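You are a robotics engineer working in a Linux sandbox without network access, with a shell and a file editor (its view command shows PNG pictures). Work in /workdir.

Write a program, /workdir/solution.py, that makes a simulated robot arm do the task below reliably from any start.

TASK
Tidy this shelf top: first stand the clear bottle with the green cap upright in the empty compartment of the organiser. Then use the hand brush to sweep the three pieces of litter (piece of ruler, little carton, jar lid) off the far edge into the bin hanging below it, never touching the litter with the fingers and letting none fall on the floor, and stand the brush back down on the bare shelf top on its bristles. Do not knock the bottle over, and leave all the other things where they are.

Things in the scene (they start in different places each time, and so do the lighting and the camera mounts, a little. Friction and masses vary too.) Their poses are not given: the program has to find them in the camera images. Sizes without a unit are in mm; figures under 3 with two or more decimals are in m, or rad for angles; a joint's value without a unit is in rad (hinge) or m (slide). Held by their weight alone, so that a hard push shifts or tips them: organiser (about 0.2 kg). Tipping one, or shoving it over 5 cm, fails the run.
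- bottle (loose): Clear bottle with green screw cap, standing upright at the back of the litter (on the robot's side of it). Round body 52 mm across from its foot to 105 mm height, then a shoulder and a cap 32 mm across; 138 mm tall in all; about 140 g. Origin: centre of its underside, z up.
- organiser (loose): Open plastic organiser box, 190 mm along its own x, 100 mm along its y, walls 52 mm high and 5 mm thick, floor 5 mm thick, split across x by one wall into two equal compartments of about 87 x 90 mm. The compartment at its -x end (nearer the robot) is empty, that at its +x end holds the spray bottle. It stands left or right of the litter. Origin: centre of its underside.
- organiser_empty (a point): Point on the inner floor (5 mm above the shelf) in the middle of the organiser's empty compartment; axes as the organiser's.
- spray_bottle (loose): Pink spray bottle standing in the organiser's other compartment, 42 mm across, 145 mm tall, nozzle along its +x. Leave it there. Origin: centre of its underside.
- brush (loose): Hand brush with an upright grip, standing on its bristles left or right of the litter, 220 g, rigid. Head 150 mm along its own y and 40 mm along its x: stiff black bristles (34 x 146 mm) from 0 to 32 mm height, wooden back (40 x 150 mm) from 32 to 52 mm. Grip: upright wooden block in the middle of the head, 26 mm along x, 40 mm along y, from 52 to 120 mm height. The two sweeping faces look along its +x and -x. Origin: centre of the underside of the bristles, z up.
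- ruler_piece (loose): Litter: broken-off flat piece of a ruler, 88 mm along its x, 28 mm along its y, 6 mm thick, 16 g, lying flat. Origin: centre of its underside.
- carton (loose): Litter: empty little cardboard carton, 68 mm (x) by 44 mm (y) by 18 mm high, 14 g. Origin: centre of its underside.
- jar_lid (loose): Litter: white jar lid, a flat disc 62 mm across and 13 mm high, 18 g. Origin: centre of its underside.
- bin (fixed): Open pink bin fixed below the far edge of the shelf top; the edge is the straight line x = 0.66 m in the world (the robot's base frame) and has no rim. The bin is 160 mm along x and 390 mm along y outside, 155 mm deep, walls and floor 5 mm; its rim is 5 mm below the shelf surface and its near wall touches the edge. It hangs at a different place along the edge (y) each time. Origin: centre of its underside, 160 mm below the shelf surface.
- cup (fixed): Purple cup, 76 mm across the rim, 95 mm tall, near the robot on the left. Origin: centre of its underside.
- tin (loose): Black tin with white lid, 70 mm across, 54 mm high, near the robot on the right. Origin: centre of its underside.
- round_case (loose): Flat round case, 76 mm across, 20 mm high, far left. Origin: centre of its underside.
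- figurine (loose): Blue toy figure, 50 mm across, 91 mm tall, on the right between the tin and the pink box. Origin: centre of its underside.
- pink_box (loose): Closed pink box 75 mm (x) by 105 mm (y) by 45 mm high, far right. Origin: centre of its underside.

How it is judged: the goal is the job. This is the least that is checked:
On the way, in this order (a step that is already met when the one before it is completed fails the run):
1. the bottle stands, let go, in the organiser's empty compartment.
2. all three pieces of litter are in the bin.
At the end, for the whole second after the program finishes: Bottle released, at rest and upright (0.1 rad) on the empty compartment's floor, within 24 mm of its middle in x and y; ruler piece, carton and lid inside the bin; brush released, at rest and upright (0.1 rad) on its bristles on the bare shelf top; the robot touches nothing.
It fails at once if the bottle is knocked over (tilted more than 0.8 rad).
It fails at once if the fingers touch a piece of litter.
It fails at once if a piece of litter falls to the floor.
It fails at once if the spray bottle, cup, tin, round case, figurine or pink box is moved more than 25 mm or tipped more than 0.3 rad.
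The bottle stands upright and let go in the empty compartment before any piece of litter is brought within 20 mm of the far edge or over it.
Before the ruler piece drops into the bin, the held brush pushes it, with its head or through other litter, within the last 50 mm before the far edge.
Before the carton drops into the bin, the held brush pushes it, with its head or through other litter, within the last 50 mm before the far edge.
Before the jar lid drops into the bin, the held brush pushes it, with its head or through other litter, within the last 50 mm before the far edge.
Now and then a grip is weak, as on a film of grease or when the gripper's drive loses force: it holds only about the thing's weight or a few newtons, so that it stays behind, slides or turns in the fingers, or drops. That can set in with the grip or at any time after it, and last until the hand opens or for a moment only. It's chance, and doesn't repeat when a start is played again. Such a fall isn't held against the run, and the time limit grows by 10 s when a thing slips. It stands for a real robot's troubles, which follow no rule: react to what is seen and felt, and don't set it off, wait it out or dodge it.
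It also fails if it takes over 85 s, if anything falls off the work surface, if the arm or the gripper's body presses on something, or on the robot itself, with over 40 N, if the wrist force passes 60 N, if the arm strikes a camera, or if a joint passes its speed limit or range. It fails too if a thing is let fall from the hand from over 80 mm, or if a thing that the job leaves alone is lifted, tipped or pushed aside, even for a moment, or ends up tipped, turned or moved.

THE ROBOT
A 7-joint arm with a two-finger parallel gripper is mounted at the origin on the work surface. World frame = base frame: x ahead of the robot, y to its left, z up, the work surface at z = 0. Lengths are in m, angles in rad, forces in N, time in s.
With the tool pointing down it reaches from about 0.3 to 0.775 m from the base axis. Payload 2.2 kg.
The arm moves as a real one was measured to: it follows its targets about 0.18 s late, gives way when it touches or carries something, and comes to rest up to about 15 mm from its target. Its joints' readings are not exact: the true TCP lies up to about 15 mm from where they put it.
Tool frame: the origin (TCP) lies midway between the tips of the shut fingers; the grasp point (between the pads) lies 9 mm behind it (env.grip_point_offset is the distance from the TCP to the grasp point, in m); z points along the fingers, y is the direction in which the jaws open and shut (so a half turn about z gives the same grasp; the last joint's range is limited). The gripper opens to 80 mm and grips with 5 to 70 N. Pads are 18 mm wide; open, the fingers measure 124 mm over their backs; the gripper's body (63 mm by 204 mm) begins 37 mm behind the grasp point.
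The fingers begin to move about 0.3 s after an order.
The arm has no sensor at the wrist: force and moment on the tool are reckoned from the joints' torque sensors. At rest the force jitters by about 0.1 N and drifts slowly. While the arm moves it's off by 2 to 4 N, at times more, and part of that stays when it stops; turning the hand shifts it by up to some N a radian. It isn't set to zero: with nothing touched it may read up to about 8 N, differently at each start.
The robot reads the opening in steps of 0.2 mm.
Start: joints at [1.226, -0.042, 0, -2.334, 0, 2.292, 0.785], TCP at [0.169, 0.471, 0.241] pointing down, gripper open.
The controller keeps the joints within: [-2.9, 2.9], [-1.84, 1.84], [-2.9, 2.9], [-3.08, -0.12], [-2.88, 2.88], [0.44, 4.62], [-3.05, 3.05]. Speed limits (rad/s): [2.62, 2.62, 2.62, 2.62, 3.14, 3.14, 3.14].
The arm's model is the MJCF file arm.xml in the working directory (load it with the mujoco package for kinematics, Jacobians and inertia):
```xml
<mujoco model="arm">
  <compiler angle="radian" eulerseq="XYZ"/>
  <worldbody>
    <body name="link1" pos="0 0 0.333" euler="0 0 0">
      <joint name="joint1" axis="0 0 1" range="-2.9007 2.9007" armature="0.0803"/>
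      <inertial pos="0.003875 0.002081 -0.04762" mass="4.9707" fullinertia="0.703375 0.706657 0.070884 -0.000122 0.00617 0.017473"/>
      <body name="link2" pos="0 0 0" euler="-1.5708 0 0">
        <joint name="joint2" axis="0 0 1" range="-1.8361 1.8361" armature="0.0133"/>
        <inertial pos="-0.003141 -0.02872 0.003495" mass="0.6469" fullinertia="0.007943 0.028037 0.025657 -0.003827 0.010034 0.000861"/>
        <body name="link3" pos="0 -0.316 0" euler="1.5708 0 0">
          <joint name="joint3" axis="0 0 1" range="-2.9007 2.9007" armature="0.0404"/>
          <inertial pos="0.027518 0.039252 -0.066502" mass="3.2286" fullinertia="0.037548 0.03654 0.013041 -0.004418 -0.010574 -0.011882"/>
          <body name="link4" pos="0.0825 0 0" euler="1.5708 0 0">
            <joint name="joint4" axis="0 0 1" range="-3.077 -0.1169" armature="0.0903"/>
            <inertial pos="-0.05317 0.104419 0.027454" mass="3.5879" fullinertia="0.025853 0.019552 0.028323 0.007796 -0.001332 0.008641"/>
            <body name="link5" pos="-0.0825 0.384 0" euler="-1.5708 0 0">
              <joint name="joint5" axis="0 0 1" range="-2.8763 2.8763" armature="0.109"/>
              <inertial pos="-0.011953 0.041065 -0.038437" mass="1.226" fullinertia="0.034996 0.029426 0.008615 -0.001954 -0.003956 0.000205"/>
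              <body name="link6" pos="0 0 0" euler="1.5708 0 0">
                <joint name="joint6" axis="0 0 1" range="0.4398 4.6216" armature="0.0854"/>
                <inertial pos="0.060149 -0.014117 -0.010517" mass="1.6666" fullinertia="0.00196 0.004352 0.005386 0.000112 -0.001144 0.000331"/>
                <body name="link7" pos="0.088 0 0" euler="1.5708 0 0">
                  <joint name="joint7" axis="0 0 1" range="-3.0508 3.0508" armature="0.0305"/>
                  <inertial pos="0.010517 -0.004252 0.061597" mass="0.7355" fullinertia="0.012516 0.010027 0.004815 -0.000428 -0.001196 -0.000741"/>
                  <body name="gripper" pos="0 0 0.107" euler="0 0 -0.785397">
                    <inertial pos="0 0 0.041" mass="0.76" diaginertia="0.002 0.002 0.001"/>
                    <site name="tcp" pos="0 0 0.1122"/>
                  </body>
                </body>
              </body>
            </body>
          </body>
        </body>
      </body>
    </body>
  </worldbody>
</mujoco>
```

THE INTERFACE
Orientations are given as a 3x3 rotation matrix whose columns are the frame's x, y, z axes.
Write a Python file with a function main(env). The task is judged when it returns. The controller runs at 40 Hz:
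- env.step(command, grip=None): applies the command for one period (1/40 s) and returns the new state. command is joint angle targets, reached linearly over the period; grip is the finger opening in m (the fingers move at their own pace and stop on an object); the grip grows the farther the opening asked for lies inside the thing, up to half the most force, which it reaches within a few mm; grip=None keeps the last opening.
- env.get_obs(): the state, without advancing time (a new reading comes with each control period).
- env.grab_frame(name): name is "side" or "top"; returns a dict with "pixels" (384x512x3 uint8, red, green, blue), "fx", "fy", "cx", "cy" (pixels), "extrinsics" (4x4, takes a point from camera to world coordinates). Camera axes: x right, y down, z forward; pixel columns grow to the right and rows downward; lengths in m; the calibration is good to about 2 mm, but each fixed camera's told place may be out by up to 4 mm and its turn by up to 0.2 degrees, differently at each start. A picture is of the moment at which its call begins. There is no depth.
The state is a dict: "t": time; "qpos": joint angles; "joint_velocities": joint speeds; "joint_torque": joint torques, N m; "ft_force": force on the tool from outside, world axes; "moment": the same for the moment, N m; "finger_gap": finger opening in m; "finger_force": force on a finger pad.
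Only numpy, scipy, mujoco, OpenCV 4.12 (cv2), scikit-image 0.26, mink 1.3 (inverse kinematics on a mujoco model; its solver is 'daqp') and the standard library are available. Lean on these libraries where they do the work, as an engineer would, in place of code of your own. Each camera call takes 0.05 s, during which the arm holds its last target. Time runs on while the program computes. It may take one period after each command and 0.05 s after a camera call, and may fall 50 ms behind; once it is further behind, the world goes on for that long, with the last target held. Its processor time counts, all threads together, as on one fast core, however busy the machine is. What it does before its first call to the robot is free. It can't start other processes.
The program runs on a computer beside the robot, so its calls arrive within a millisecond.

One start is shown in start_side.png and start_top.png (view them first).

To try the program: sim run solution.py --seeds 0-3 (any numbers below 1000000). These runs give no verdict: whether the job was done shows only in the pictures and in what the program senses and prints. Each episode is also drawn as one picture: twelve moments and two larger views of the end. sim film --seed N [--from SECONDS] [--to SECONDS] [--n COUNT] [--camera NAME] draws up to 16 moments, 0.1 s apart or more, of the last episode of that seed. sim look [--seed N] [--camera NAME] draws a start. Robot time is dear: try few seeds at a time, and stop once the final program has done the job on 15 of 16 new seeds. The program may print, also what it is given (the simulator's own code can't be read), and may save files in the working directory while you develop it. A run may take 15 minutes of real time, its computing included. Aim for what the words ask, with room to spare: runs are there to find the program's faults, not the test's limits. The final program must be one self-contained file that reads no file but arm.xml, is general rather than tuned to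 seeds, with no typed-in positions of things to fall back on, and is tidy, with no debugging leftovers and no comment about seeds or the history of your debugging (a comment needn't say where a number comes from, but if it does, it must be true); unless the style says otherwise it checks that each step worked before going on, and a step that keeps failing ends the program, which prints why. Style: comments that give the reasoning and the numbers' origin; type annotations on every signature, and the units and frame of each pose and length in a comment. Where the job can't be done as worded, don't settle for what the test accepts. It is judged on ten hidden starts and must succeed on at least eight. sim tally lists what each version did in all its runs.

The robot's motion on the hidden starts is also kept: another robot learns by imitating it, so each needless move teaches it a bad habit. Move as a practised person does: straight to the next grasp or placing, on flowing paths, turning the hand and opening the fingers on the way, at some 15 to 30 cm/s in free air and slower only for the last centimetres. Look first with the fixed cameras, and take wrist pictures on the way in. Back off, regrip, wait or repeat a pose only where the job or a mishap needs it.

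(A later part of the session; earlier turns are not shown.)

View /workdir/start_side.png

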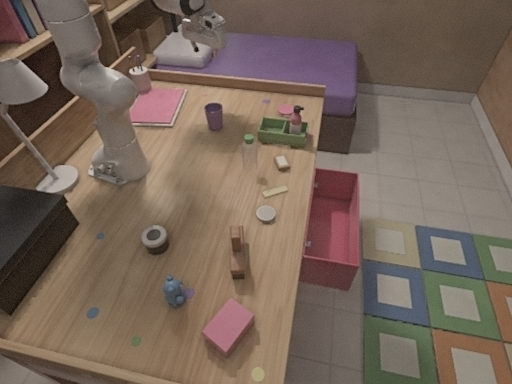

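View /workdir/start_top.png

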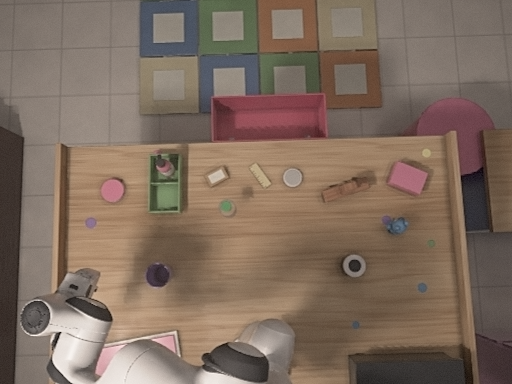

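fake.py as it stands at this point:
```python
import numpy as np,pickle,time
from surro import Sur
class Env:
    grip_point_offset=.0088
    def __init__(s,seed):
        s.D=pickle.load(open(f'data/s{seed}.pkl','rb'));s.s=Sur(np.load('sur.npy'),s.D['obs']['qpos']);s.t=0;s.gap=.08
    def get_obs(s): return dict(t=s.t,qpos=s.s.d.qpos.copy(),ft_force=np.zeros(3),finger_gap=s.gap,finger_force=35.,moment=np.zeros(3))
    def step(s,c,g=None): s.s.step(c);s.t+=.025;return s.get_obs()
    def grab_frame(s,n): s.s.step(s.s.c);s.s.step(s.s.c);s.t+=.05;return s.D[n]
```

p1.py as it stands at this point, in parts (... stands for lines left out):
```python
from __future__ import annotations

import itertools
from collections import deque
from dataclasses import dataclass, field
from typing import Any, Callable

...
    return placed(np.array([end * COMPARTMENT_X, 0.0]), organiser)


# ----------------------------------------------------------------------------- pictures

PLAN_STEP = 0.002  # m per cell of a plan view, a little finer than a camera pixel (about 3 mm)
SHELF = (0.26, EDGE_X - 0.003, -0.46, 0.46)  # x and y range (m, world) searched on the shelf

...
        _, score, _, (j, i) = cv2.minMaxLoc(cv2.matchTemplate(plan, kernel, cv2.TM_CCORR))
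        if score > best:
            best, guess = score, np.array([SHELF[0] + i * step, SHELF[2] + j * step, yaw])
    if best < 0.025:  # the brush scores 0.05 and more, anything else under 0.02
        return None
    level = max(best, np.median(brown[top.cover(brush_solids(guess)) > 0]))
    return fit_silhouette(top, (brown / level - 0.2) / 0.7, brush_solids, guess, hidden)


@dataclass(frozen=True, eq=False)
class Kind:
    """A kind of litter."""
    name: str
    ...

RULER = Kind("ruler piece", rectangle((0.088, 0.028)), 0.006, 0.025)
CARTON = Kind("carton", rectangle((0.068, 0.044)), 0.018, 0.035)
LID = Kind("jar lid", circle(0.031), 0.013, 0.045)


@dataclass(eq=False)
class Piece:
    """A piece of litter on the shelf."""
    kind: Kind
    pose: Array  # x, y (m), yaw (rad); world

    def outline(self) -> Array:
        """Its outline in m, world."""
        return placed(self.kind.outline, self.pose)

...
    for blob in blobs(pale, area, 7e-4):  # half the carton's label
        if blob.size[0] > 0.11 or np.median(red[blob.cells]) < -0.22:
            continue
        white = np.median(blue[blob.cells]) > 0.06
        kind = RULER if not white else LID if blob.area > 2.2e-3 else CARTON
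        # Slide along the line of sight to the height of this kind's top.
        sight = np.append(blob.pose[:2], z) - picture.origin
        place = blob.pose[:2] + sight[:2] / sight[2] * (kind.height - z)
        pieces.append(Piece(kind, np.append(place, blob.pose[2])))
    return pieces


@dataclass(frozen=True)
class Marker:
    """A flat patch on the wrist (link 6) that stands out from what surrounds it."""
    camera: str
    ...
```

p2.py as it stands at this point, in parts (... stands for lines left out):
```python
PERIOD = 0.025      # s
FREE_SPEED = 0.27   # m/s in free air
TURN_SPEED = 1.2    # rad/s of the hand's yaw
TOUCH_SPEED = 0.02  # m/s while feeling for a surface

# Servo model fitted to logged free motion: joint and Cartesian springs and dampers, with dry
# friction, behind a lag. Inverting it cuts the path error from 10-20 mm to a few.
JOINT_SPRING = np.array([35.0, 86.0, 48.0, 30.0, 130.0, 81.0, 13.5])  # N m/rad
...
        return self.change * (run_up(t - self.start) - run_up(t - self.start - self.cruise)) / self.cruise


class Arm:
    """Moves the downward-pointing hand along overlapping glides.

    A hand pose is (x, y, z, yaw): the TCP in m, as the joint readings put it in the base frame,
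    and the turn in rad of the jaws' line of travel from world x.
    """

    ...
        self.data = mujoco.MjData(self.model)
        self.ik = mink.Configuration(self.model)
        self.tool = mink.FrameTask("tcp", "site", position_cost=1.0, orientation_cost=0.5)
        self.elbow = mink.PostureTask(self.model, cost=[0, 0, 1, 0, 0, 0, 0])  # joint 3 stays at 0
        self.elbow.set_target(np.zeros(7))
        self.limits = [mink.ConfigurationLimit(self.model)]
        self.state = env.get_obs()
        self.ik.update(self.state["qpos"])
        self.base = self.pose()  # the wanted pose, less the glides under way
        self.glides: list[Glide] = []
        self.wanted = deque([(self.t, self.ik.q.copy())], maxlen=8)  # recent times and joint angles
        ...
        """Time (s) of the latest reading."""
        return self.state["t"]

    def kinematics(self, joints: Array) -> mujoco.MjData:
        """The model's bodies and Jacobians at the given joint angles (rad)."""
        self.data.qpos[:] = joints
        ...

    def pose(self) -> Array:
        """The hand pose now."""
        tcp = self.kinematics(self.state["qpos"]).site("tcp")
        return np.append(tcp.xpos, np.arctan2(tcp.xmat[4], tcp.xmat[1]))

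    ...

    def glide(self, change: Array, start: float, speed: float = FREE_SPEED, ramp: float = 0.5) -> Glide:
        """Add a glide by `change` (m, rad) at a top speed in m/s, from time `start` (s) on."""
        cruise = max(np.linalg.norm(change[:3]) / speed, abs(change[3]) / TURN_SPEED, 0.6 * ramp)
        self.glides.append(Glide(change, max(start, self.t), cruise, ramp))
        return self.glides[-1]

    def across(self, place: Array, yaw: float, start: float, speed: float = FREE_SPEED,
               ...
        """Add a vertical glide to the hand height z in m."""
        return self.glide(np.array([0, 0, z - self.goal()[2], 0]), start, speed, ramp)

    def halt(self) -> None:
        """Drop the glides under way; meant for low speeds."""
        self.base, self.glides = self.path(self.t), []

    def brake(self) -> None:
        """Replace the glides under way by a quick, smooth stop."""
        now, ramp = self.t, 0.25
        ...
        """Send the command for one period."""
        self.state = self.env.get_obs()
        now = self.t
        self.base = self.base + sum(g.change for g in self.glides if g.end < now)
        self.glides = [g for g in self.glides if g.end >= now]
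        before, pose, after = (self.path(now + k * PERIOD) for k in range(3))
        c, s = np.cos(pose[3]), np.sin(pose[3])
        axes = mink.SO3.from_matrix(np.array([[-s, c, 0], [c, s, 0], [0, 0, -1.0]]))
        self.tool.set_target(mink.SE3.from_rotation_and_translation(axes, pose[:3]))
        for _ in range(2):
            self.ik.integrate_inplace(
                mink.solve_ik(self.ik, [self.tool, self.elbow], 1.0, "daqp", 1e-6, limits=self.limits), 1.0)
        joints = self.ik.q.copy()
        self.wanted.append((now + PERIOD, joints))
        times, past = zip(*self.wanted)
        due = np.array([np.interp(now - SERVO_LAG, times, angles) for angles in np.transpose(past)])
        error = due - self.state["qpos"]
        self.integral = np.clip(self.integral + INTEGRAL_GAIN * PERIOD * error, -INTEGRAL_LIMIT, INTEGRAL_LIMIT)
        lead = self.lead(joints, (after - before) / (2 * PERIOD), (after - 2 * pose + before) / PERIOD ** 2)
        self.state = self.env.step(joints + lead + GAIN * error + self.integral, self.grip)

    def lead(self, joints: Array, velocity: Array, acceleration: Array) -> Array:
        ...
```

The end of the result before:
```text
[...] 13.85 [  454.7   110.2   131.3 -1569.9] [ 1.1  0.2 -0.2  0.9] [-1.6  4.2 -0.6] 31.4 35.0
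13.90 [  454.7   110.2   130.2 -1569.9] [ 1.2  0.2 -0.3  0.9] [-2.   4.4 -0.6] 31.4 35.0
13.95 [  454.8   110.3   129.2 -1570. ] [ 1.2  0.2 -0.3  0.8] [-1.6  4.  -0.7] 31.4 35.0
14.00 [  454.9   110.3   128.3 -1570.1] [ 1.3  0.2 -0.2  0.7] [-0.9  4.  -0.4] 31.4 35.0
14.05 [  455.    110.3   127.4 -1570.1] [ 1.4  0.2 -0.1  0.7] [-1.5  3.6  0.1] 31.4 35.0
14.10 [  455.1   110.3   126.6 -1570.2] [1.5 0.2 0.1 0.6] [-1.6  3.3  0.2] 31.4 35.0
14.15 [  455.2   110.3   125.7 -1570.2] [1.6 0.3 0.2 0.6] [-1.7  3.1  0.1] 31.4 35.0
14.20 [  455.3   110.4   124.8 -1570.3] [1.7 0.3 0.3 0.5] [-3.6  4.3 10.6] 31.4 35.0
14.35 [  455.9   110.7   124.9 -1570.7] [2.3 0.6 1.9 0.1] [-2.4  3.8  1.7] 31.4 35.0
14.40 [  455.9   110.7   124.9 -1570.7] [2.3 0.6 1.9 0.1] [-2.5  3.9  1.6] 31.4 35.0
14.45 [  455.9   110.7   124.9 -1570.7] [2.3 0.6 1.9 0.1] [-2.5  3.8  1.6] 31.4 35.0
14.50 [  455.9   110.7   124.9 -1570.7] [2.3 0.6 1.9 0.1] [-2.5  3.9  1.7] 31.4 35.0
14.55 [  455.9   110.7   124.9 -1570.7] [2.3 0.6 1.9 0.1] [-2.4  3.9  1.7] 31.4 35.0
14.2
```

```bash
cd /workdir; python - <<'E'
s=open('p1.py').read()
a=s.index('@dataclass(frozen=True)\nclass Marker')
s=s[:a]+'''# The dark disc on top of the wrist, measured in calibration pictures: m, link 6's frame.
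DISC_CENTRE, DISC_RADIUS = np.array([0.0851, 0.0739, 0.0]), 0.032


def find_disc(top: Picture, expected: Array) -> Array | None:
    """How far (x, y in m, world) from its expected place (m, world) the wrist's disc appears."""
    step, half, search = 0.001, 42, 24  # m per cell; cells of the template and of the search
    span = half + search
    area = np.repeat(expected[:2], 2) + np.array([-span, span + 1] * 2) * step
    view = top.plan(top.light, tuple(area), expected[2], step)
    beyond = (np.hypot(*np.mgrid[-half:half + 1, -half:half + 1]) * step - DISC_RADIUS) / 0.003
    kernel = beyond * np.exp(-beyond ** 2 / 2)  # a dark-to-light edge, blurred by 3 mm
    kernel /= np.where(kernel > 0, kernel[kernel > 0].sum(), -kernel[kernel < 0].sum())
    score = cv2.matchTemplate(view, kernel.astype(np.float32), cv2.TM_CCORR)
    if score.max() < 0.3:  # the disc's edge is a step of 0.6 or more in log brightness
        return None
    peak = np.maximum(score - 0.9 * score.max(), 0)  # its centroid is finer than a cell
    return (np.array(ndimage.center_of_mass(peak)) - search) * step
'''
s=s.replace('''    pose: Array  # x, y (m), yaw (rad); world

''','''    pose: Array         # x, y (m), yaw (rad); world
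    whole: bool = True  # False if seen partly hidden, so that kind and pose are rough

''')
s=s.replace('''        white = np.median(blue[blob.cells]) > 0.06
        kind = RULER if not white else LID if blob.area > 2.2e-3 else CARTON
''','''        yellowish = np.median(blue[blob.cells]) < 0.06 or blob.size[0] > 2.4 * blob.size[1] > 0.05
        kind = RULER if yellowish else LID if blob.area > 2.2e-3 else CARTON
''')
s=s.replace('''        pieces.append(Piece(kind, np.append(place, blob.pose[2])))''','''        whole = free[cv2.dilate(blob.cells.astype(np.uint8), np.ones((5, 5))) > 0].all()
        pieces.append(Piece(kind, np.append(place, blob.pose[2]), bool(whole)))''')
s=s.replace("the brush scores 0.05 and more, anything else under 0.02","in sample pictures the brush scores about 0.04 or more, the rest under 0.02")
s=s.replace('''@dataclass(frozen=True, eq=False)
class Kind:''','''def find_clutter(top: Picture, hidden: list[Array]) -> Array:
    """World (x, y) in m of points round everything outside `hidden` that is not wood-coloured."""
    coloured = (top.plan(top.blue, SHELF, 0.0) > 0.09) & (top.plan(top.cover(hidden), SHELF, 0.0) == 0)
    coloured = cv2.morphologyEx(coloured.astype(np.uint8), cv2.MORPH_OPEN, np.ones((5, 5)))
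    contours, _ = cv2.findContours(coloured, cv2.RETR_EXTERNAL, cv2.CHAIN_APPROX_NONE)
    cells = np.vstack([np.empty((0, 2))] + [contour[::5, 0, ::-1] for contour in contours])
    return cells * PLAN_STEP + (SHELF[0], SHELF[2])


@dataclass(frozen=True, eq=False)
class Kind:''')
open('p1.py','w').write(s)

s=open('p2.py').read()
s=s.replace('''# Servo model''','''# True joint angles less their readings (rad), fitted to pictures of the wrist and finger pads and
# to touches on the bottle's cap. They were alike at every start and move the TCP by 10-13 mm.
JOINT_OFFSETS = np.array([-1.6, 8.5, 7.4, -3.8, 33.5, -13.3, 0.0]) * 1e-3

# Servo model''')
s=s.replace("the TCP in m, as the joint readings put it in the base frame,\n    and the turn","the TCP in m, world frame,\n    and the turn")
s=s.replace('self.ik.update(self.state["qpos"])','self.ik.update(self.joints)')
s=s.replace('self.kinematics(self.state["qpos"])','self.kinematics(self.joints)').replace('due - self.state["qpos"]','due - self.joints')
s=s.replace("self.env.step(joints + lead + GAIN * error + self.integral, self.grip)","self.env.step(joints + lead + GAIN * error + self.integral - JOINT_OFFSETS, self.grip)")
s=s.replace('''    def kinematics(''','''    @property
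    def joints(self) -> Array:
        """True joint angles (rad) at the latest reading."""
        return self.state["qpos"] + JOINT_OFFSETS

    def kinematics(''')
s=s.replace("self.elbow.set_target(np.zeros(7))\n","")
s=s.replace("                self.limits","        self.limits").replace("# joint 3 stays at 0","# joint 3 stays put")
s=s.replace("        self.base = self.pose()","        self.elbow.set_target(self.joints)\n        self.base = self.pose()")
s=s.replace('''    def halt(self) -> None:
        """Drop the glides under way; meant for low speeds."""
        self.base, self.glides = self.path(self.t), []

''','')
s=s.replace("TOUCH_SPEED = 0.02 ","TOUCH_SPEED = 0.03 ")
s+='''
    def touch_down(self, expected: float, start: float, each: Callable[[], None]) -> float | None:
        """Lower the hand from time `start` (s) until what it holds lands; the hand height (m) then.

        `expected` is that height (m) if nothing has slipped. None if there is no contact down to
        4 mm below it. The force estimate drifts by some newtons, so a contact must show both as
        a jump in force and as a stall.
        """
        descent = []
        if self.goal()[2] > expected + 0.02:
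            descent.append(self.to_height(expected + 0.008, start))
            start = descent[0].end - 0.3
        descent.append(self.to_height(expected - 0.004, start, TOUCH_SPEED, 0.15))
        recent: deque[tuple[float, float]] = deque(maxlen=4)  # height (m) and upward force (N)

        def landed() -> bool:
            each()
            z, force = self.pose()[2], self.state["ft_force"][2]
            recent.append((z, force))
            if len(recent) < 2 or z > expected + 0.025 or self.t < descent[0].start + 0.15:
                return False
            due = self.path(self.t - SERVO_LAG)[2]
            stalled = recent[-2][0] - z < 0.5 * (self.path(self.t - SERVO_LAG - PERIOD)[2] - due)
            return (stalled and force - min(f for _, f in recent) > 2.5) or z - due > 0.0025

        if not self.run(descent[-1].end + 2 * SERVO_LAG, landed):
            return None
        for glide in self.glides:  # stay at this height, but let any level glide run out
            glide.change[2] = 0.0
        self.base[2] = self.pose()[2]
        return self.base[2]

    def solids(self) -> list[Array]:
        """Convex solids (corners in m, world) that generously enclose the arm and the gripper."""
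        pose = self.pose()
        flat, data = pose[[0, 1, 3]], self.kinematics(self.joints)
        ball = np.array([p for p in itertools.product((-1, 0, 1), repeat=3) if any(p)], float)
        ball /= np.linalg.norm(ball, axis=1, keepdims=True)
        shoulder, elbow, wrist, flange = (data.body(n).xpos for n in ("link2", "link4", "link6", "link7"))
        return [np.vstack([shoulder + 0.13 * ball, elbow + 0.13 * ball]),
                np.vstack([elbow + 0.13 * ball, wrist + 0.15 * ball]),
                prism(circle(0.065) + flange[:2], pose[2] + 0.09, flange[2] + 0.09),
                prism(placed(rectangle((HAND_SIZE[0] + 0.03, HAND_SIZE[1] + 0.03)), flat),
                      pose[2] + 0.038, pose[2] + 0.16),
                prism(placed(rectangle((0.13, 0.04)), flat), pose[2] - 0.005, pose[2] + 0.05)]
'''
open('p2.py','w').write(s)
E
cat > p3.py <<'E'


# ----------------------------------------------------------------------------- planning the sweep

def gaps(points: Array, poses: Array, half_size: Array) -> Array:
    """For each pose (x, y, yaw; world), the least distance (m) from a rectangle there to the points.

    `half_size` (m) is the rectangle's, or one for each pose. Points inside count as negative.
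    """
    if not len(points):
        return np.full(len(poses), np.inf)
    dx, dy = points[:, 0] - poses[:, :1], points[:, 1] - poses[:, 1:2]
    c, s = np.cos(poses[:, 2:]), np.sin(poses[:, 2:])
    half_size = np.atleast_2d(half_size)
    return np.maximum(np.abs(c * dx + s * dy) - half_size[:, :1],
                      np.abs(c * dy - s * dx) - half_size[:, 1:]).min(1)


def rim(outline: Array) -> Array:
    """Points (m) at most 10 mm apart round an outline."""
    return np.vstack([np.linspace(a, b, int(np.linalg.norm(b - a) / 0.01) + 1, endpoint=False)
                      for a, b in zip(outline, np.roll(outline, -1, 0))])


def rims(pieces: list[Piece]) -> Array:
    """World (x, y) in m of points round the pieces."""
    return np.vstack([np.empty((0, 2))] + [rim(piece.outline()) for piece in pieces])


@dataclass
class Scene:
    """What is known of the shelf. Places are world (x, y) in m; poses add the yaw in rad."""
    bin: Array        # place
    organiser: Array  # pose
    bottle: Array     # place
    brush: Array      # pose in which it last stood
    litter: list[Piece]  # the pieces still on the shelf
    clutter: Array    # places round the things to be left alone

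    def obstacles(self) -> Array:
        """Places the brush must keep clear of, besides the litter."""
        return np.vstack([self.clutter, rim(placed(rectangle(ORGANISER_SIZE), self.organiser))])

    def tall(self) -> Array:
        """Places round the two bottles, which reach above the underside of the sweeping hand."""
        return np.vstack([circle(BOTTLE_RADIUS) + compartment(self.organiser, end) for end in (-1, 1)])


@dataclass
class Stroke:
    """A straight push of one piece over the edge, the brush facing the way it goes."""
    piece: Piece
    start: Array  # brush pose (x, y in m, yaw in rad; world)
    end: Array    # the same
    cost: float   # about 1 for each margin that is used up; inf if it is unsafe


def best_stroke(scene: Scene, piece: Piece, others: list[Piece]) -> Stroke:
    """The heading and sideways offset that sweep `piece` into the bin with most room to spare."""
    heading, offset = (grid.ravel() for grid in np.meshgrid(
        np.linspace(-0.75, 0.75, 31), np.linspace(-1.2, 1.2, 13) * piece.kind.leeway))
    ahead = np.column_stack([np.cos(heading), np.sin(heading)])
    lane = piece.pose[:2] - offset[:, None] * ahead[:, ::-1] * (-1, 1)  # brush's middle abreast of it
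    half_head = np.array(HEAD_SIZE) / 2
    # Start with 15 mm to spare behind the piece. End with the face at the edge, even 15 mm to
    # the side of the piece, whose middle is then at least 14 mm (half the ruler) beyond it.
    back = ((piece.outline() - piece.pose[:2]) @ ahead.T).min(0) - half_head[0] - 0.015
    to_edge = (EDGE_X - piece.pose[0]) / ahead[:, 0]
    front = to_edge + 0.015 * np.abs(np.tan(heading)) - BRISTLE_FACE + 0.002
    start, end = (np.column_stack([lane + along[:, None] * ahead, heading]) for along in (back, front))
    middle, stretch = (start + end) / 2, np.column_stack([(front - back) / 2, 0 * back])
    room = np.minimum(gaps(scene.obstacles(), middle, half_head + stretch),
                      gaps(scene.tall(), middle, np.array(HAND_SIZE) / 2 + stretch))
    # The bin's inside reaches 190 mm either way; a turning ruler can stray by its half length.
    off_bin = np.abs(piece.pose[1] + to_edge * ahead[:, 1] - scene.bin[1])

    def excess(value: Array, free: float, scale: float) -> Array:
        return (np.maximum(value - free, 0) / scale) ** 2

    cost = (excess(off_bin, 0.10, 0.03) + excess(-room, -0.025, 0.012) + 0.6 * heading ** 2
            + 0.5 * (offset / piece.kind.leeway) ** 2
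            + excess(end[:, 0], EDGE_X - 0.012, 0.012)  # its weight stays over the shelf
            + np.minimum(excess(-gaps(rims(others), middle, half_head + stretch), -0.015, 0.012), 4))
    cost[(room < 0.008) | (off_bin > 0.16) | (gaps(rims(others), start, half_head) < 0.005)] = np.inf
    best = int(cost.argmin())
    return Stroke(piece, start[best], end[best], float(cost[best]))


def plan_strokes(scene: Scene, brush: Array) -> list[Stroke]:
    """A stroke for each piece, in the best order for a brush now at world (x, y) in m."""
    @functools.cache
    def stroke(piece: Piece, others: frozenset[Piece]) -> Stroke:
        return best_stroke(scene, piece, list(others))

    def total(strokes: list[Stroke]) -> float:
        origins = [brush[:2]] + [s.end[:2] for s in strokes]
        return sum(s.cost + np.linalg.norm(s.start[:2] - origin) / 0.1 for s, origin in zip(strokes, origins))

    best = min(([stroke(piece, frozenset(order[i + 1:])) for i, piece in enumerate(order)]
                for order in itertools.permutations(scene.litter)), key=total)
    if not np.isfinite(total(best)):
        raise JobError("there is no safe stroke that takes the litter into the bin")
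    return best


def plan_route(scene: Scene, origin: Array, goal: Array, start: float) -> list[Glide] | None:
    """The quickest level curve between two brush poses (x, y, yaw; world) that touches nothing.

    It is one glide, or two that overlap round a corner, from time `start` (s). None if all touch.
    """
    half_head = np.array(HEAD_SIZE) / 2
    points = np.vstack([scene.obstacles(), rims(scene.litter)])
    points = points[np.linalg.norm(points - (origin + goal)[:2] / 2, axis=1)
                    < np.linalg.norm((goal - origin)[:2]) / 2 + 0.14]
    needed = min(0.012, gaps(points, np.array([origin, goal]), half_head).min() - 0.002)
    change = np.insert(goal - origin, 2, 0.0)
    routes = [[timed(change, start, FREE_SPEED, 0.45)]]
    for behind, aside, turned in itertools.product((-0.03, 0, 0.02, 0.045), (0.5, 0.25, 0), (0.5, 1)):
        first = change * (1, aside, 0, turned) - (behind, 0, 0, 0)
        leg = timed(first, start, FREE_SPEED, 0.45)
        routes.append([leg, timed(change - first, leg.end - leg.ramp, FREE_SPEED, 0.45)])
    for route in sorted(routes, key=lambda glides: glides[-1].end):
        times = np.linspace(start, route[-1].end, 24)[:, None]
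        poses = origin + sum(glide.done(times) for glide in route)[:, [0, 1, 3]]
        if (gaps(points, poses, half_head).min() >= needed
                and gaps(scene.tall(), poses, np.array(HAND_SIZE) / 2).min() > 0.005):
            return route
    return None


# ----------------------------------------------------------------------------- the job

# Hand (TCP) heights in m. The pads reach 18 mm up from the TCP, the gripper's body begins 46 mm up.
CAP_GRASP_Z = 0.117    # pads on the whole cap, tips still above the shoulder
BRUSH_GRASP_Z = 0.086  # body 12 mm above the grip's top
PASS_Z = 0.165         # empty fingers pass 15 mm above the tallest thing
BOTTLE_LIFT = 0.072    # its foot clears the organiser's rim by 20 mm
SKIM = 0.010           # the brush travels this low, so that a slip only sets it down, still in the jaws
HOP = 0.030            # or this high, over the litter, where there is no way round

OPENING = 0.060      # m; 14 mm or more to spare on each side of the cap and the brush's grip
FIRM_FORCE = 15.0    # N on a pad; a sound grip reads about 35
SWEEP_SPEED = 0.15   # m/s; litter leaving at this speed lands within 30 mm of the edge
ATTEMPTS = 4         # of any one step
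LITTER_AREA = (0.42, EDGE_X - 0.003, -0.25, 0.25)  # x and y range (m, world) searched for litter


class Slip(Exception):
    """The thing in the hand is gone or no longer held firmly."""


class Job:
    """The tidying job. The hand always has its jaws roughly along x: the pads then bear the
    sweeping force squarely, and the hand needs little turning."""

    def __init__(self, env: Any) -> None:
        self.env = env
        self.arm = Arm(env)
        self.shifts = {"top": np.zeros(3), "side": np.zeros(3)}  # m, world: camera corrections
        self.scene = self.survey()
        self.strokes = plan_strokes(self.scene, self.scene.brush)  # fails before anything is moved
        self.width = 0.0       # m between the pads when the thing is held properly
        self.firm_at = 0.0     # s, when the grip last was firm
        self.standing_z = BRUSH_GRASP_Z  # m, hand height at which the held brush stands on the shelf

    # -- seeing

    def look(self, camera: str) -> Picture:
        """A new picture, taken at the arm's latest reading."""
        return Picture(self.env.grab_frame(camera), self.shifts[camera])

    def survey(self) -> Scene:
        """Find everything in the top picture, and register both cameras to the shelf."""
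        top = self.look("top")
        bin_place = find_bin(top)
        self.shifts["top"][0] = EDGE_X + BIN_SIZE[0] / 2 - bin_place[0]  # the bin touches the edge
        top.origin += self.shifts["top"]
        organiser = find_organiser(top)
        hidden = organiser_shroud(organiser)
        bottle, brush = find_cap(top, hidden), find_brush(top, hidden)
        if bottle is None or brush is None:
            raise JobError("the bottle or the brush is not in sight")
        hidden.append(bottle_shroud(bottle))
        litter = find_litter(top, LITTER_AREA, hidden)
        if sorted(piece.kind.name for piece in litter) != sorted(kind.name for kind in KINDS):
            raise JobError(f"expected three pieces of litter but saw {[p.kind.name for p in litter]}")
        differences = [(piece.pose - twin.pose)[:2] for twin in find_litter(self.look("side"), LITTER_AREA, hidden)
                       for piece in litter if np.linalg.norm((piece.pose - twin.pose)[:2]) < 0.03]
        if differences:
            self.shifts["side"][:2] = np.median(differences, 0)
        hidden += [prism(circle(0.055) + piece.pose[:2], 0.0, piece.kind.height) for piece in litter]
        return Scene(bin_place + self.shifts["top"][:2], organiser, bottle, brush, litter,
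                     find_clutter(top, hidden))

    def register(self) -> Array:
        """Move all that was seen into the arm's frame by the wrist's disc; the shift (m, world)."""
        link = self.arm.kinematics(self.arm.joints).body("link6")
        expected = link.xpos + link.xmat.reshape(3, 3) @ DISC_CENTRE
        error = find_disc(self.look("top"), expected)
        if error is None:
            print("The wrist's disc is not in sight; relying on the camera's told place.")
            return np.zeros(2)
        scene = self.scene
        for places in (scene.bin, scene.organiser, scene.bottle, scene.brush, scene.clutter,
                       *(piece.pose for piece in scene.litter), *self.shifts.values(),
                       *(pose for stroke in self.strokes for pose in (stroke.start, stroke.end))):
            places[..., :2] -= error
        return -error

    def step_aside(self) -> Picture:
        """After a mishap, take the open hand out of the top camera's way and look."""
        arm = self.arm
        arm.grip = OPENING
        arm.run(arm.finish())
        rise = arm.to_height(max(PASS_Z + 0.02, arm.goal()[2]), arm.t)
        # The forearm lies to the left of the wrist, so the view opens to the right of the hand.
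        arm.across(np.array([0.38, min(arm.goal()[1] + 0.25, 0.45)]), 0.0, rise.end - 0.2)
        arm.run(arm.finish())
        return self.look("top")

    # -- gripping

    def grasp(self, z: float, width: float, start: float) -> bool:
        """Come down to hand height z (m) from time `start` (s) and shut on a thing `width` m wide."""
        arm = self.arm
        arm.to_height(z, start)
        arm.run(arm.finish() - 0.2)  # the fingers start late
        arm.grip = 0.0
        self.width = width
        arm.run(arm.t + 1.2, lambda: arm.state["finger_force"] > 2 * FIRM_FORCE
                or arm.state["finger_gap"] < width - 0.005)
        arm.run(arm.finish())
        self.firm_at = arm.t
        return self.holding() and arm.state["finger_force"] > FIRM_FORCE

    def holding(self) -> bool:
        """Whether the thing is still between the pads."""
        return self.arm.state["finger_gap"] > self.width - 0.005

    def watch_hold(self) -> None:
        """Raise Slip if the thing has left the fingers."""
        if not self.holding():
            raise Slip

    def watch_grip(self) -> None:
        """Raise Slip if the thing has left the fingers or the pad force has stayed low."""
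        self.watch_hold()
        if self.arm.state["finger_force"] > FIRM_FORCE:
            self.firm_at = self.arm.t
        elif self.arm.t - self.firm_at > 0.2:
            raise Slip

    def release(self) -> None:
        """Open the fingers until they are clear of the thing."""
        arm = self.arm
        arm.grip = OPENING
        if not arm.run(arm.t + 1.5, lambda: arm.state["finger_gap"] > self.width + 0.008):
            raise JobError("the fingers do not open")

    # -- the bottle

    def reach_bottle(self) -> None:
        """Go straight to above the cap, registering the cameras as the hand slows down."""
        arm = self.arm
        arm.grip = OPENING
        reach = arm.glide(np.array([*self.scene.bottle, PASS_Z, 0.0]) - arm.goal(), arm.t)
        arm.run(reach.end - 0.3)
        arm.to_height(CAP_GRASP_Z, arm.t)
        arm.run(reach.end - 0.2)
        arm.glide(np.append(self.register(), [0.0, 0.0]), arm.t, ramp=0.25)

    def carry_bottle(self) -> None:
        """Lift the held bottle over the rim and stand it in the empty compartment."""
        arm = self.arm
        lift = arm.to_height(CAP_GRASP_Z + BOTTLE_LIFT, arm.t)
        arm.run(lift.start + 0.35, self.watch_grip)
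        carry = arm.across(compartment(self.scene.organiser, -1), 0.0, arm.t)
        # Near the rim the compartment is the only safe place to put it down, however weak the grip.
        near_rim = lambda: gaps(arm.pose()[None, :2], self.scene.organiser[None],
                                np.array(ORGANISER_SIZE) / 2)[0] < BOTTLE_RADIUS + 0.06
        arm.run(carry.end - 0.3, lambda: self.watch_hold() if near_rim() else self.watch_grip())
        landed = arm.touch_down(CAP_GRASP_Z + ORGANISER_FLOOR, arm.t, self.watch_hold)
        if landed is None:
            print("The bottle slid in the fingers as it landed.")

    def bottle_stands(self, side: Picture, place: Array, floor: float) -> bool:
        """Whether the side picture shows the cap where it is when the bottle stands at world
        `place` (x, y in m) on a floor of that height (m), give or take 15 mm."""
        area = tuple(np.repeat(place, 2) + np.array([-0.025, 0.025] * 2))
        red = side.plan(side.red, area, floor + BOTTLE_HEIGHT - CAP_HEIGHT / 2)
        return bool((red < -0.22).sum() * PLAN_STEP ** 2 > 0.4 * np.pi * CAP_RADIUS ** 2)

    def stow_bottle(self) -> None:
        """Stand the bottle in the organiser, leaving the hand open round its cap or above it."""
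        arm, scene = self.arm, self.scene
        self.reach_bottle()
        for _ in range(ATTEMPTS):
            try:
                if not self.grasp(CAP_GRASP_Z, 2 * CAP_RADIUS, arm.t):
                    raise Slip
                self.carry_bottle()
                self.release()
                return
            except Slip:
                arm.brake()
            if self.holding():
                print("The grip on the bottle is weak: setting it down to grip again.")
                arm.touch_down(CAP_GRASP_Z, arm.t, lambda: None)
                still_held = self.holding()
                self.release()
                if still_held:
                    continue
            print("The bottle has left the fingers: looking for it.")
            place = find_cap(self.step_aside(), organiser_shroud(scene.organiser) + arm.solids())
            side = self.look("side")
            if place is None and self.bottle_stands(side, compartment(scene.organiser, -1), ORGANISER_FLOOR):
                return
            if place is None or not self.bottle_stands(side, place, 0.0):
                raise JobError("the bottle has fallen over or is out of sight")
            scene.bottle = place
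            self.reach_bottle()
        raise JobError("the bottle keeps slipping")

    # -- the brush

    def reach_brush(self) -> None:
        """Rise clear of whatever is between the fingers and go to above the brush's grip."""
        arm = self.arm
        start = arm.to_height(PASS_Z, arm.t).end - 0.35 if arm.goal()[2] < PASS_Z else arm.t
        arm.run(arm.across(self.scene.brush, self.scene.brush[2], start).end - 0.35)

    def grip_brush(self) -> None:
        """Take the brush that stands below or between the open fingers; find it anew if it is not there."""
        arm = self.arm
        for _ in range(ATTEMPTS):
            if self.grasp(BRUSH_GRASP_Z, GRIP_SIZE[0], arm.t):
                self.standing_z = BRUSH_GRASP_Z
                return
            if self.holding():
                print("The grip on the brush is weak: gripping again.")
                self.release()
            else:
                self.find_brush_again()
        raise JobError("the brush cannot be gripped")

    def find_brush_again(self) -> None:
        """Look for the brush that has left the fingers, and go to above it."""
        print("The brush is not in the fingers: looking for it.")
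        top = self.step_aside()
        pose = find_brush(top, organiser_shroud(self.scene.organiser) + self.arm.solids())
        if pose is None or not self.brush_stands(self.look("side"), pose):
            raise JobError("the brush has fallen over or is out of sight")
        self.scene.brush = np.append(pose[:2], half_turn(pose[2]))
        self.reach_brush()

    def brush_stands(self, side: Picture, pose: Array) -> bool:
        """Whether the side picture shows the brown grip of a brush standing at pose (x, y, yaw; world)."""
        upper_grip = prism(placed(rectangle(GRIP_SIZE), pose), 0.08, 0.11)
        return bool(np.percentile(side.red[side.cover([upper_grip]) > 0], 70) > 0.05)

    def regrip_brush(self) -> None:
        """Stand the brush where it is, which also levels it, and grip it anew."""
        arm = self.arm
        arm.brake()
        if self.holding():
            print("The brush has slipped: standing it down to grip again.")
            goal = arm.goal()
            overhang = goal[0] - (EDGE_X - 0.045)
            if overhang > 0:  # back along the stroke, to where it stands safely
                arm.across(goal[:2] - overhang * np.array([1, np.tan(goal[3])]), goal[3], arm.t, ramp=0.3)
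            arm.run(arm.finish())
            if arm.goal()[2] > BRUSH_GRASP_Z + 0.003:
                arm.touch_down(BRUSH_GRASP_Z, arm.t, lambda: None)
        if self.holding():
            self.release()
        else:
            self.find_brush_again()
        self.grip_brush()

    def move_brush(self, goal: Array) -> None:
        """Carry the brush to pose `goal` (x, y, yaw; world), look at the litter, and set it down."""
        arm = self.arm
        origin = arm.goal()[[0, 1, 3]]
        start = max(arm.finish() - 0.1, arm.t)
        route = plan_route(self.scene, origin, goal, start + 0.1)
        lift = arm.to_height(self.standing_z + (SKIM if route else HOP), start, ramp=0.2)
        if route:
            arm.glides += route
        else:
            arm.across(goal, goal[2], lift.end)
        arrival = arm.finish()
        for camera, ahead in (("top", 0.3), ("side", 0.175)):  # the hand is slow, and the edge in view
            arm.run(arrival - ahead, self.watch_grip)
            self.update_litter(camera)
        landed = arm.touch_down(self.standing_z, arm.t, self.watch_grip)
        if landed is None or abs(landed - self.standing_z) > 0.004:
            raise Slip  # it slides in the fingers, or has slid or turned
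        self.standing_z = landed

    def update_litter(self, camera: str) -> None:
        """Check the known litter against a new picture, taken with the brush in the hand."""
        scene, pose = self.scene, self.arm.pose()
        hidden = (organiser_shroud(scene.organiser) + self.arm.solids()
                  + [prism(placed(rectangle((0.05, 0.16)), pose[[0, 1, 3]]), 0.0, HEAD_HEIGHT + 0.015)])
        picture = self.look(camera)
        seen = find_litter(picture, LITTER_AREA, hidden)
        covered = picture.cover(hidden)

        def same(known: Piece, new: Piece) -> bool:
            return np.linalg.norm((known.pose - new.pose)[:2]) < (0.012 if new.whole else 0.045)

        def in_view(known: Piece) -> bool:
            return not (covered * picture.cover([prism(known.outline(), 0.0, known.kind.height)])).any()

        news = [new for new in seen if not any(same(known, new) for known in scene.litter)]
        moved = [new.kind for new in news if new.whole]
        scene.litter = news + [known for known in scene.litter if any(same(known, new) for new in seen)
                               or not (in_view(known) or known.kind in moved)]

    def sweep(self) -> None:
        """Sweep until the cameras show no litter; the held brush then stands on the swept shelf."""
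        arm, scene = self.arm, self.scene
        rest = scene.brush
        for _ in range(len(KINDS) + 2 * ATTEMPTS):
            if {stroke.piece for stroke in self.strokes} != set(scene.litter):
                print("The litter is not as expected: planning anew.")
                self.strokes = plan_strokes(scene, arm.goal())
            try:
                self.move_brush(self.strokes[0].start if self.strokes else rest)
                if {stroke.piece for stroke in self.strokes} != set(scene.litter):
                    continue
                if not self.strokes:
                    return
                stroke = self.strokes[0]
                arm.to_height(self.standing_z + 0.0005, arm.t, ramp=0.2)  # grazing, not pressing
                push = arm.across(stroke.end, stroke.end[2], arm.t, SWEEP_SPEED, 0.35)
                arm.run(push.end - 0.15, self.watch_grip)
                scene.litter.remove(self.strokes.pop(0).piece)  # the next look puts it back if need be
                rest = stroke.start
            except Slip:
                self.regrip_brush()
        raise JobError("the litter is still not swept after many strokes")

    def run(self) -> None:
        """Do the whole job."""
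        arm, scene = self.arm, self.scene
        self.stow_bottle()
        self.reach_brush()
        if not self.bottle_stands(self.look("side"), compartment(scene.organiser, -1), ORGANISER_FLOOR):
            raise JobError("the bottle does not stand in the organiser")
        self.grip_brush()
        self.sweep()
        self.release()
        pose = arm.pose()[[0, 1, 3]]
        arm.run(arm.to_height(PASS_Z, arm.t).end + SERVO_LAG)
        if not self.brush_stands(self.look("side"), pose):
            raise JobError("the brush does not stand on its bristles")


def main(env: Any) -> None:
    """Tidy the shelf, or print why that could not be done."""
    try:
        Job(env).run()
        print("Done: bottle in the organiser, no litter left on the shelf, brush standing.")
    except JobError as error:
        print(f"Stopped: {error}.")
E
python - <<'E'
s=open('p1.py').read()
s=s.replace("import itertools","import functools\nimport itertools").replace("dataclass, field","dataclass")
s=s.replace('LID = Kind("jar lid", circle(0.031), 0.013, 0.045)\n','LID = Kind("jar lid", circle(0.031), 0.013, 0.045)\nKINDS = (RULER, CARTON, LID)\n')
s=s.replace('''

# ----------------------------------------------------------------------------- pictures''','''

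def bottle_shroud(place: Array) -> Array:
    """A solid (m, world) that encloses a bottle at world (x, y) with its blurred edges."""
    return prism(circle(BOTTLE_RADIUS + 0.005) + place, 0.0, SPRAY_TOP)


def organiser_shroud(pose: Array) -> list[Array]:
    """Solids (m, world) that enclose the organiser at pose (x, y, yaw), both bottles in it and
    the green tint it casts on the wood."""
    box = placed(rectangle((ORGANISER_SIZE[0] + 0.03, ORGANISER_SIZE[1] + 0.03)), pose)
    return [prism(box, 0.0, ORGANISER_HEIGHT)] + [bottle_shroud(compartment(pose, end)) for end in (-1, 1)]


# ----------------------------------------------------------------------------- pictures''')
open('p1.py','w').write(s)
s=open('p2.py').read()
a=s.index('    def done(');b=s.index('class Arm:')
s=s[:a]+'''    def done(self, t: float | Array) -> Array:
        """The part of the change made by time t (s); a row for each of a column of times."""
        def run_up(elapsed: float | Array) -> Array:  # integral of a smoothstep from speed 0 to 1
            x = np.clip(elapsed / self.ramp, 0, 1)
            return self.ramp * (x ** 3 - x ** 4 / 2) + np.maximum(elapsed - self.ramp, 0)
        return self.change * (run_up(t - self.start) - run_up(t - self.start - self.cruise)) / self.cruise


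def timed(change: Array, start: float, speed: float, ramp: float) -> Glide:
    """A glide by `change` (m, rad) from time `start` (s), within `speed` (m/s) and the turn speed."""
    cruise = max(np.linalg.norm(change[:3]) / speed, abs(change[3]) / TURN_SPEED, 0.6 * ramp)
    return Glide(change, start, cruise, ramp)


'''+s[b:]
s=s.replace('''        cruise = max(np.linalg.norm(change[:3]) / speed, abs(change[3]) / TURN_SPEED, 0.6 * ramp)
        self.glides.append(Glide(change, max(start, self.t), cruise, ramp))
''','''        self.glides.append(timed(change, max(start, self.t), speed, ramp))
''')
s=s.replace('''        self.base = self.base + sum(g.change for g in self.glides if g.end < now)
        self.glides = [g for g in self.glides if g.end >= now]
''','''        self.base = self.base + sum(g.change for g in self.glides if g.end < now - 0.2)
        self.glides = [g for g in self.glides if g.end >= now - 0.2]  # the recent path stays known
''')
open('p2.py','w').write(s)
E
cat p1.py p2.py p3.py > solution.py
cat > tplan.py <<'E'
from solution import *
import fake,time
np.set_printoptions(precision=0,suppress=True,linewidth=220)
ims=[]
for s in range(24):
    e=fake.Env(s);t=time.process_time();j=Job(e);sc=j.scene;t=time.process_time()-t
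    im=np.full((300,460,3),255,'u1');f=lambda P:np.column_stack([(0.46-P[:,1])*500,(0.85-P[:,0])*500]).round().astype('i4')
    for p in f(sc.obstacles()):cv2.circle(im,tuple(p),1,(0,120,0),-1)
    cv2.polylines(im,[f(rectangle(BIN_SIZE)+sc.bin)],True,(200,0,200))
    for p in sc.litter:cv2.fillPoly(im,[f(p.outline())],(0,0,0))
    print(s,'%.2f'%t,end=' ');o=sc.brush
    for k,c in zip(j.strokes,[(255,0,0),(0,0,255),(0,160,255)]):
        t=time.process_time();r=plan_route(sc,o,k.start,0);t=time.process_time()-t
        d=k.end[:2]-k.start[:2];drop=k.piece.pose[1]+(.66-k.piece.pose[0])*np.tan(k.start[2])-sc.bin[1]
        print('|',k.piece.kind.name[:3],'c%.1f h%.2f drop%4.0f'%(k.cost,k.start[2],drop*1e3),'T%.2f/%d'%(r[-1].end,len(r)) if r else 'HOP','%.0fms'%(t*1e3),end=' ')
        for q in(k.start,k.end):cv2.polylines(im,[f(placed(rectangle(HEAD_SIZE),q))],True,c)
        if r:cv2.polylines(im,[f(o[:2]+sum(g.done(np.linspace(0,r[-1].end,30)[:,None]) for g in r)[:,:2])],False,c)
        sc.litter.remove(k.piece);o=k.end
    print();cv2.putText(im,str(s),(5,20),0,.7,(0,0,0));ims.append(im)
cv2.imwrite('m.png',np.vstack([np.hstack(ims[i:i+4]) for i in range(0,24,4)]))
E
OMP_NUM_THREADS=1 python tplan.py
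```

View /workdir/m.png

```text
0 0.12 | car c0.6 h-0.40 drop 111 T0.99/1 1ms | rul c0.0 h0.00 drop  28 HOP 4ms | jar c0.0 h0.00 drop-101 T1.62/2 3ms 
1 0.11 | jar c0.0 h0.00 drop  80 T1.15/2 2ms | rul c0.0 h0.00 drop -48 T1.52/2 2ms | car c0.7 h0.65 drop-101 HOP 3ms 
2 0.11 | rul c0.8 h-0.20 drop 115 T1.01/1 1ms | jar c0.0 h0.00 drop  39 HOP 3ms | car c0.0 h0.00 drop -94 T1.61/2 2ms 
3 0.10 | jar c0.1 h0.00 drop -75 T1.05/2 1ms | car c0.0 h0.00 drop  38 T1.52/2 2ms | rul c0.9 h-0.35 drop 116 T1.77/2 3ms 
4 0.10 | jar c0.1 h0.10 drop-101 T0.99/1 1ms | rul c0.1 h-0.05 drop  -7 HOP 3ms | car c0.0 h-0.15 drop  96 T1.66/2 2ms 
5 0.10 | rul c0.6 h0.40 drop-115 T1.00/1 1ms | car c0.2 h0.00 drop -26 HOP 3ms | jar c0.0 h0.00 drop  76 T1.46/2 2ms 
6 0.10 | car c0.2 h-0.25 drop 105 T1.06/1 1ms | jar c0.0 h0.00 drop  19 HOP 3ms | rul c0.0 h0.10 drop-103 T1.70/2 3ms 
7 0.10 | rul c1.0 h0.45 drop-119 T1.07/2 2ms | car c0.0 h0.00 drop -49 HOP 4ms | jar c0.0 h0.00 drop  74 T1.47/2 3ms 
8 0.11 | jar c2.0 h0.55 drop-128 T1.21/1 1ms | rul c0.0 h0.00 drop -66 HOP 3ms | car c0.0 h0.00 drop  64 T1.56/2 2ms 
9 0.11 | jar c1.1 h-0.20 drop 121 T1.00/1 1ms | rul c0.0 h0.00 drop  39 HOP 3ms | car c0.0 h0.00 drop -87 T1.67/2 3ms 
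10 0.10 | jar c0.8 h-0.40 drop 115 T0.99/1 1ms | car c0.2 h0.00 drop  35 HOP 3ms | rul c0.0 h0.00 drop -74 T1.64/2 2ms 
11 0.10 | car c0.1 h0.30 drop-100 T0.95/1 1ms | jar c0.0 h0.00 drop   1 HOP 3ms | rul c0.0 h-0.10 drop 102 T1.59/2 3ms 
12 0.10 | car c0.2 h0.15 drop  80 T1.10/1 1ms | rul c0.0 h0.00 drop -44 T1.68/2 2ms | jar c0.3 h0.50 drop-106 HOP 3ms 
13 0.09 | rul c0.4 h0.35 drop-111 T1.00/2 1ms | jar c0.1 h0.10 drop -18 HOP 3ms | car c0.0 h0.00 drop  72 HOP 3ms 
14 0.09 | rul c0.3 h0.00 drop -98 T1.13/2 1ms | jar c0.0 h0.00 drop   4 HOP 3ms | car c0.0 h-0.20 drop 100 T1.72/2 3ms 
15 0.09 | rul c0.6 h0.30 drop-114 T1.02/1 1ms | jar c0.0 h0.00 drop -32 HOP 4ms | car c0.0 h0.00 drop  92 T1.58/2 2ms 
16 0.10 | jar c0.0 h0.20 drop-101 T1.13/2 1ms | car c0.0 h0.00 drop   5 HOP 3ms | rul c0.2 h-0.25 drop 105 T1.67/2 3ms 
17 0.10 | car c0.0 h0.00 drop -79 T1.18/2 2ms | jar c0.0 h0.00 drop  52 T1.49/2 3ms | rul c1.5 h-0.45 drop 118 T1.74/2 3ms 
18 0.11 | car c0.0 h0.00 drop  97 T1.13/1 1ms | jar c0.1 h-0.20 drop -55 T1.40/2 3ms | rul c0.1 h0.35 drop -98 HOP 3ms 
19 0.10 | rul c2.0 h0.40 drop-130 T0.92/1 1ms | car c0.0 h0.00 drop -51 HOP 3ms | jar c0.0 h0.00 drop  73 T1.54/2 2ms 
20 0.10 | car c0.0 h-0.15 drop 100 T1.06/2 1ms | rul c0.0 h0.00 drop   4 HOP 3ms | jar c0.1 h0.10 drop-106 T1.60/2 3ms 
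21 0.10 | car c0.3 h0.20 drop-106 T0.99/2 1ms | rul c0.0 h0.00 drop -12 HOP 4ms | jar c0.0 h-0.05 drop  99 T1.61/2 3ms 
22 0.09 | rul c0.0 h0.00 drop -91 T1.24/2 2ms | car c0.0 h0.00 drop  37 T1.52/2 2ms | jar c0.4 h-0.55 drop 101 HOP 3ms 
23 0.09 | rul c1.1 h0.15 drop-116 T1.00/2 2ms | car c0.0 h0.00 drop -30 HOP 3ms | jar c0.0 h-0.10 drop 100 T1.67/2 3ms
```

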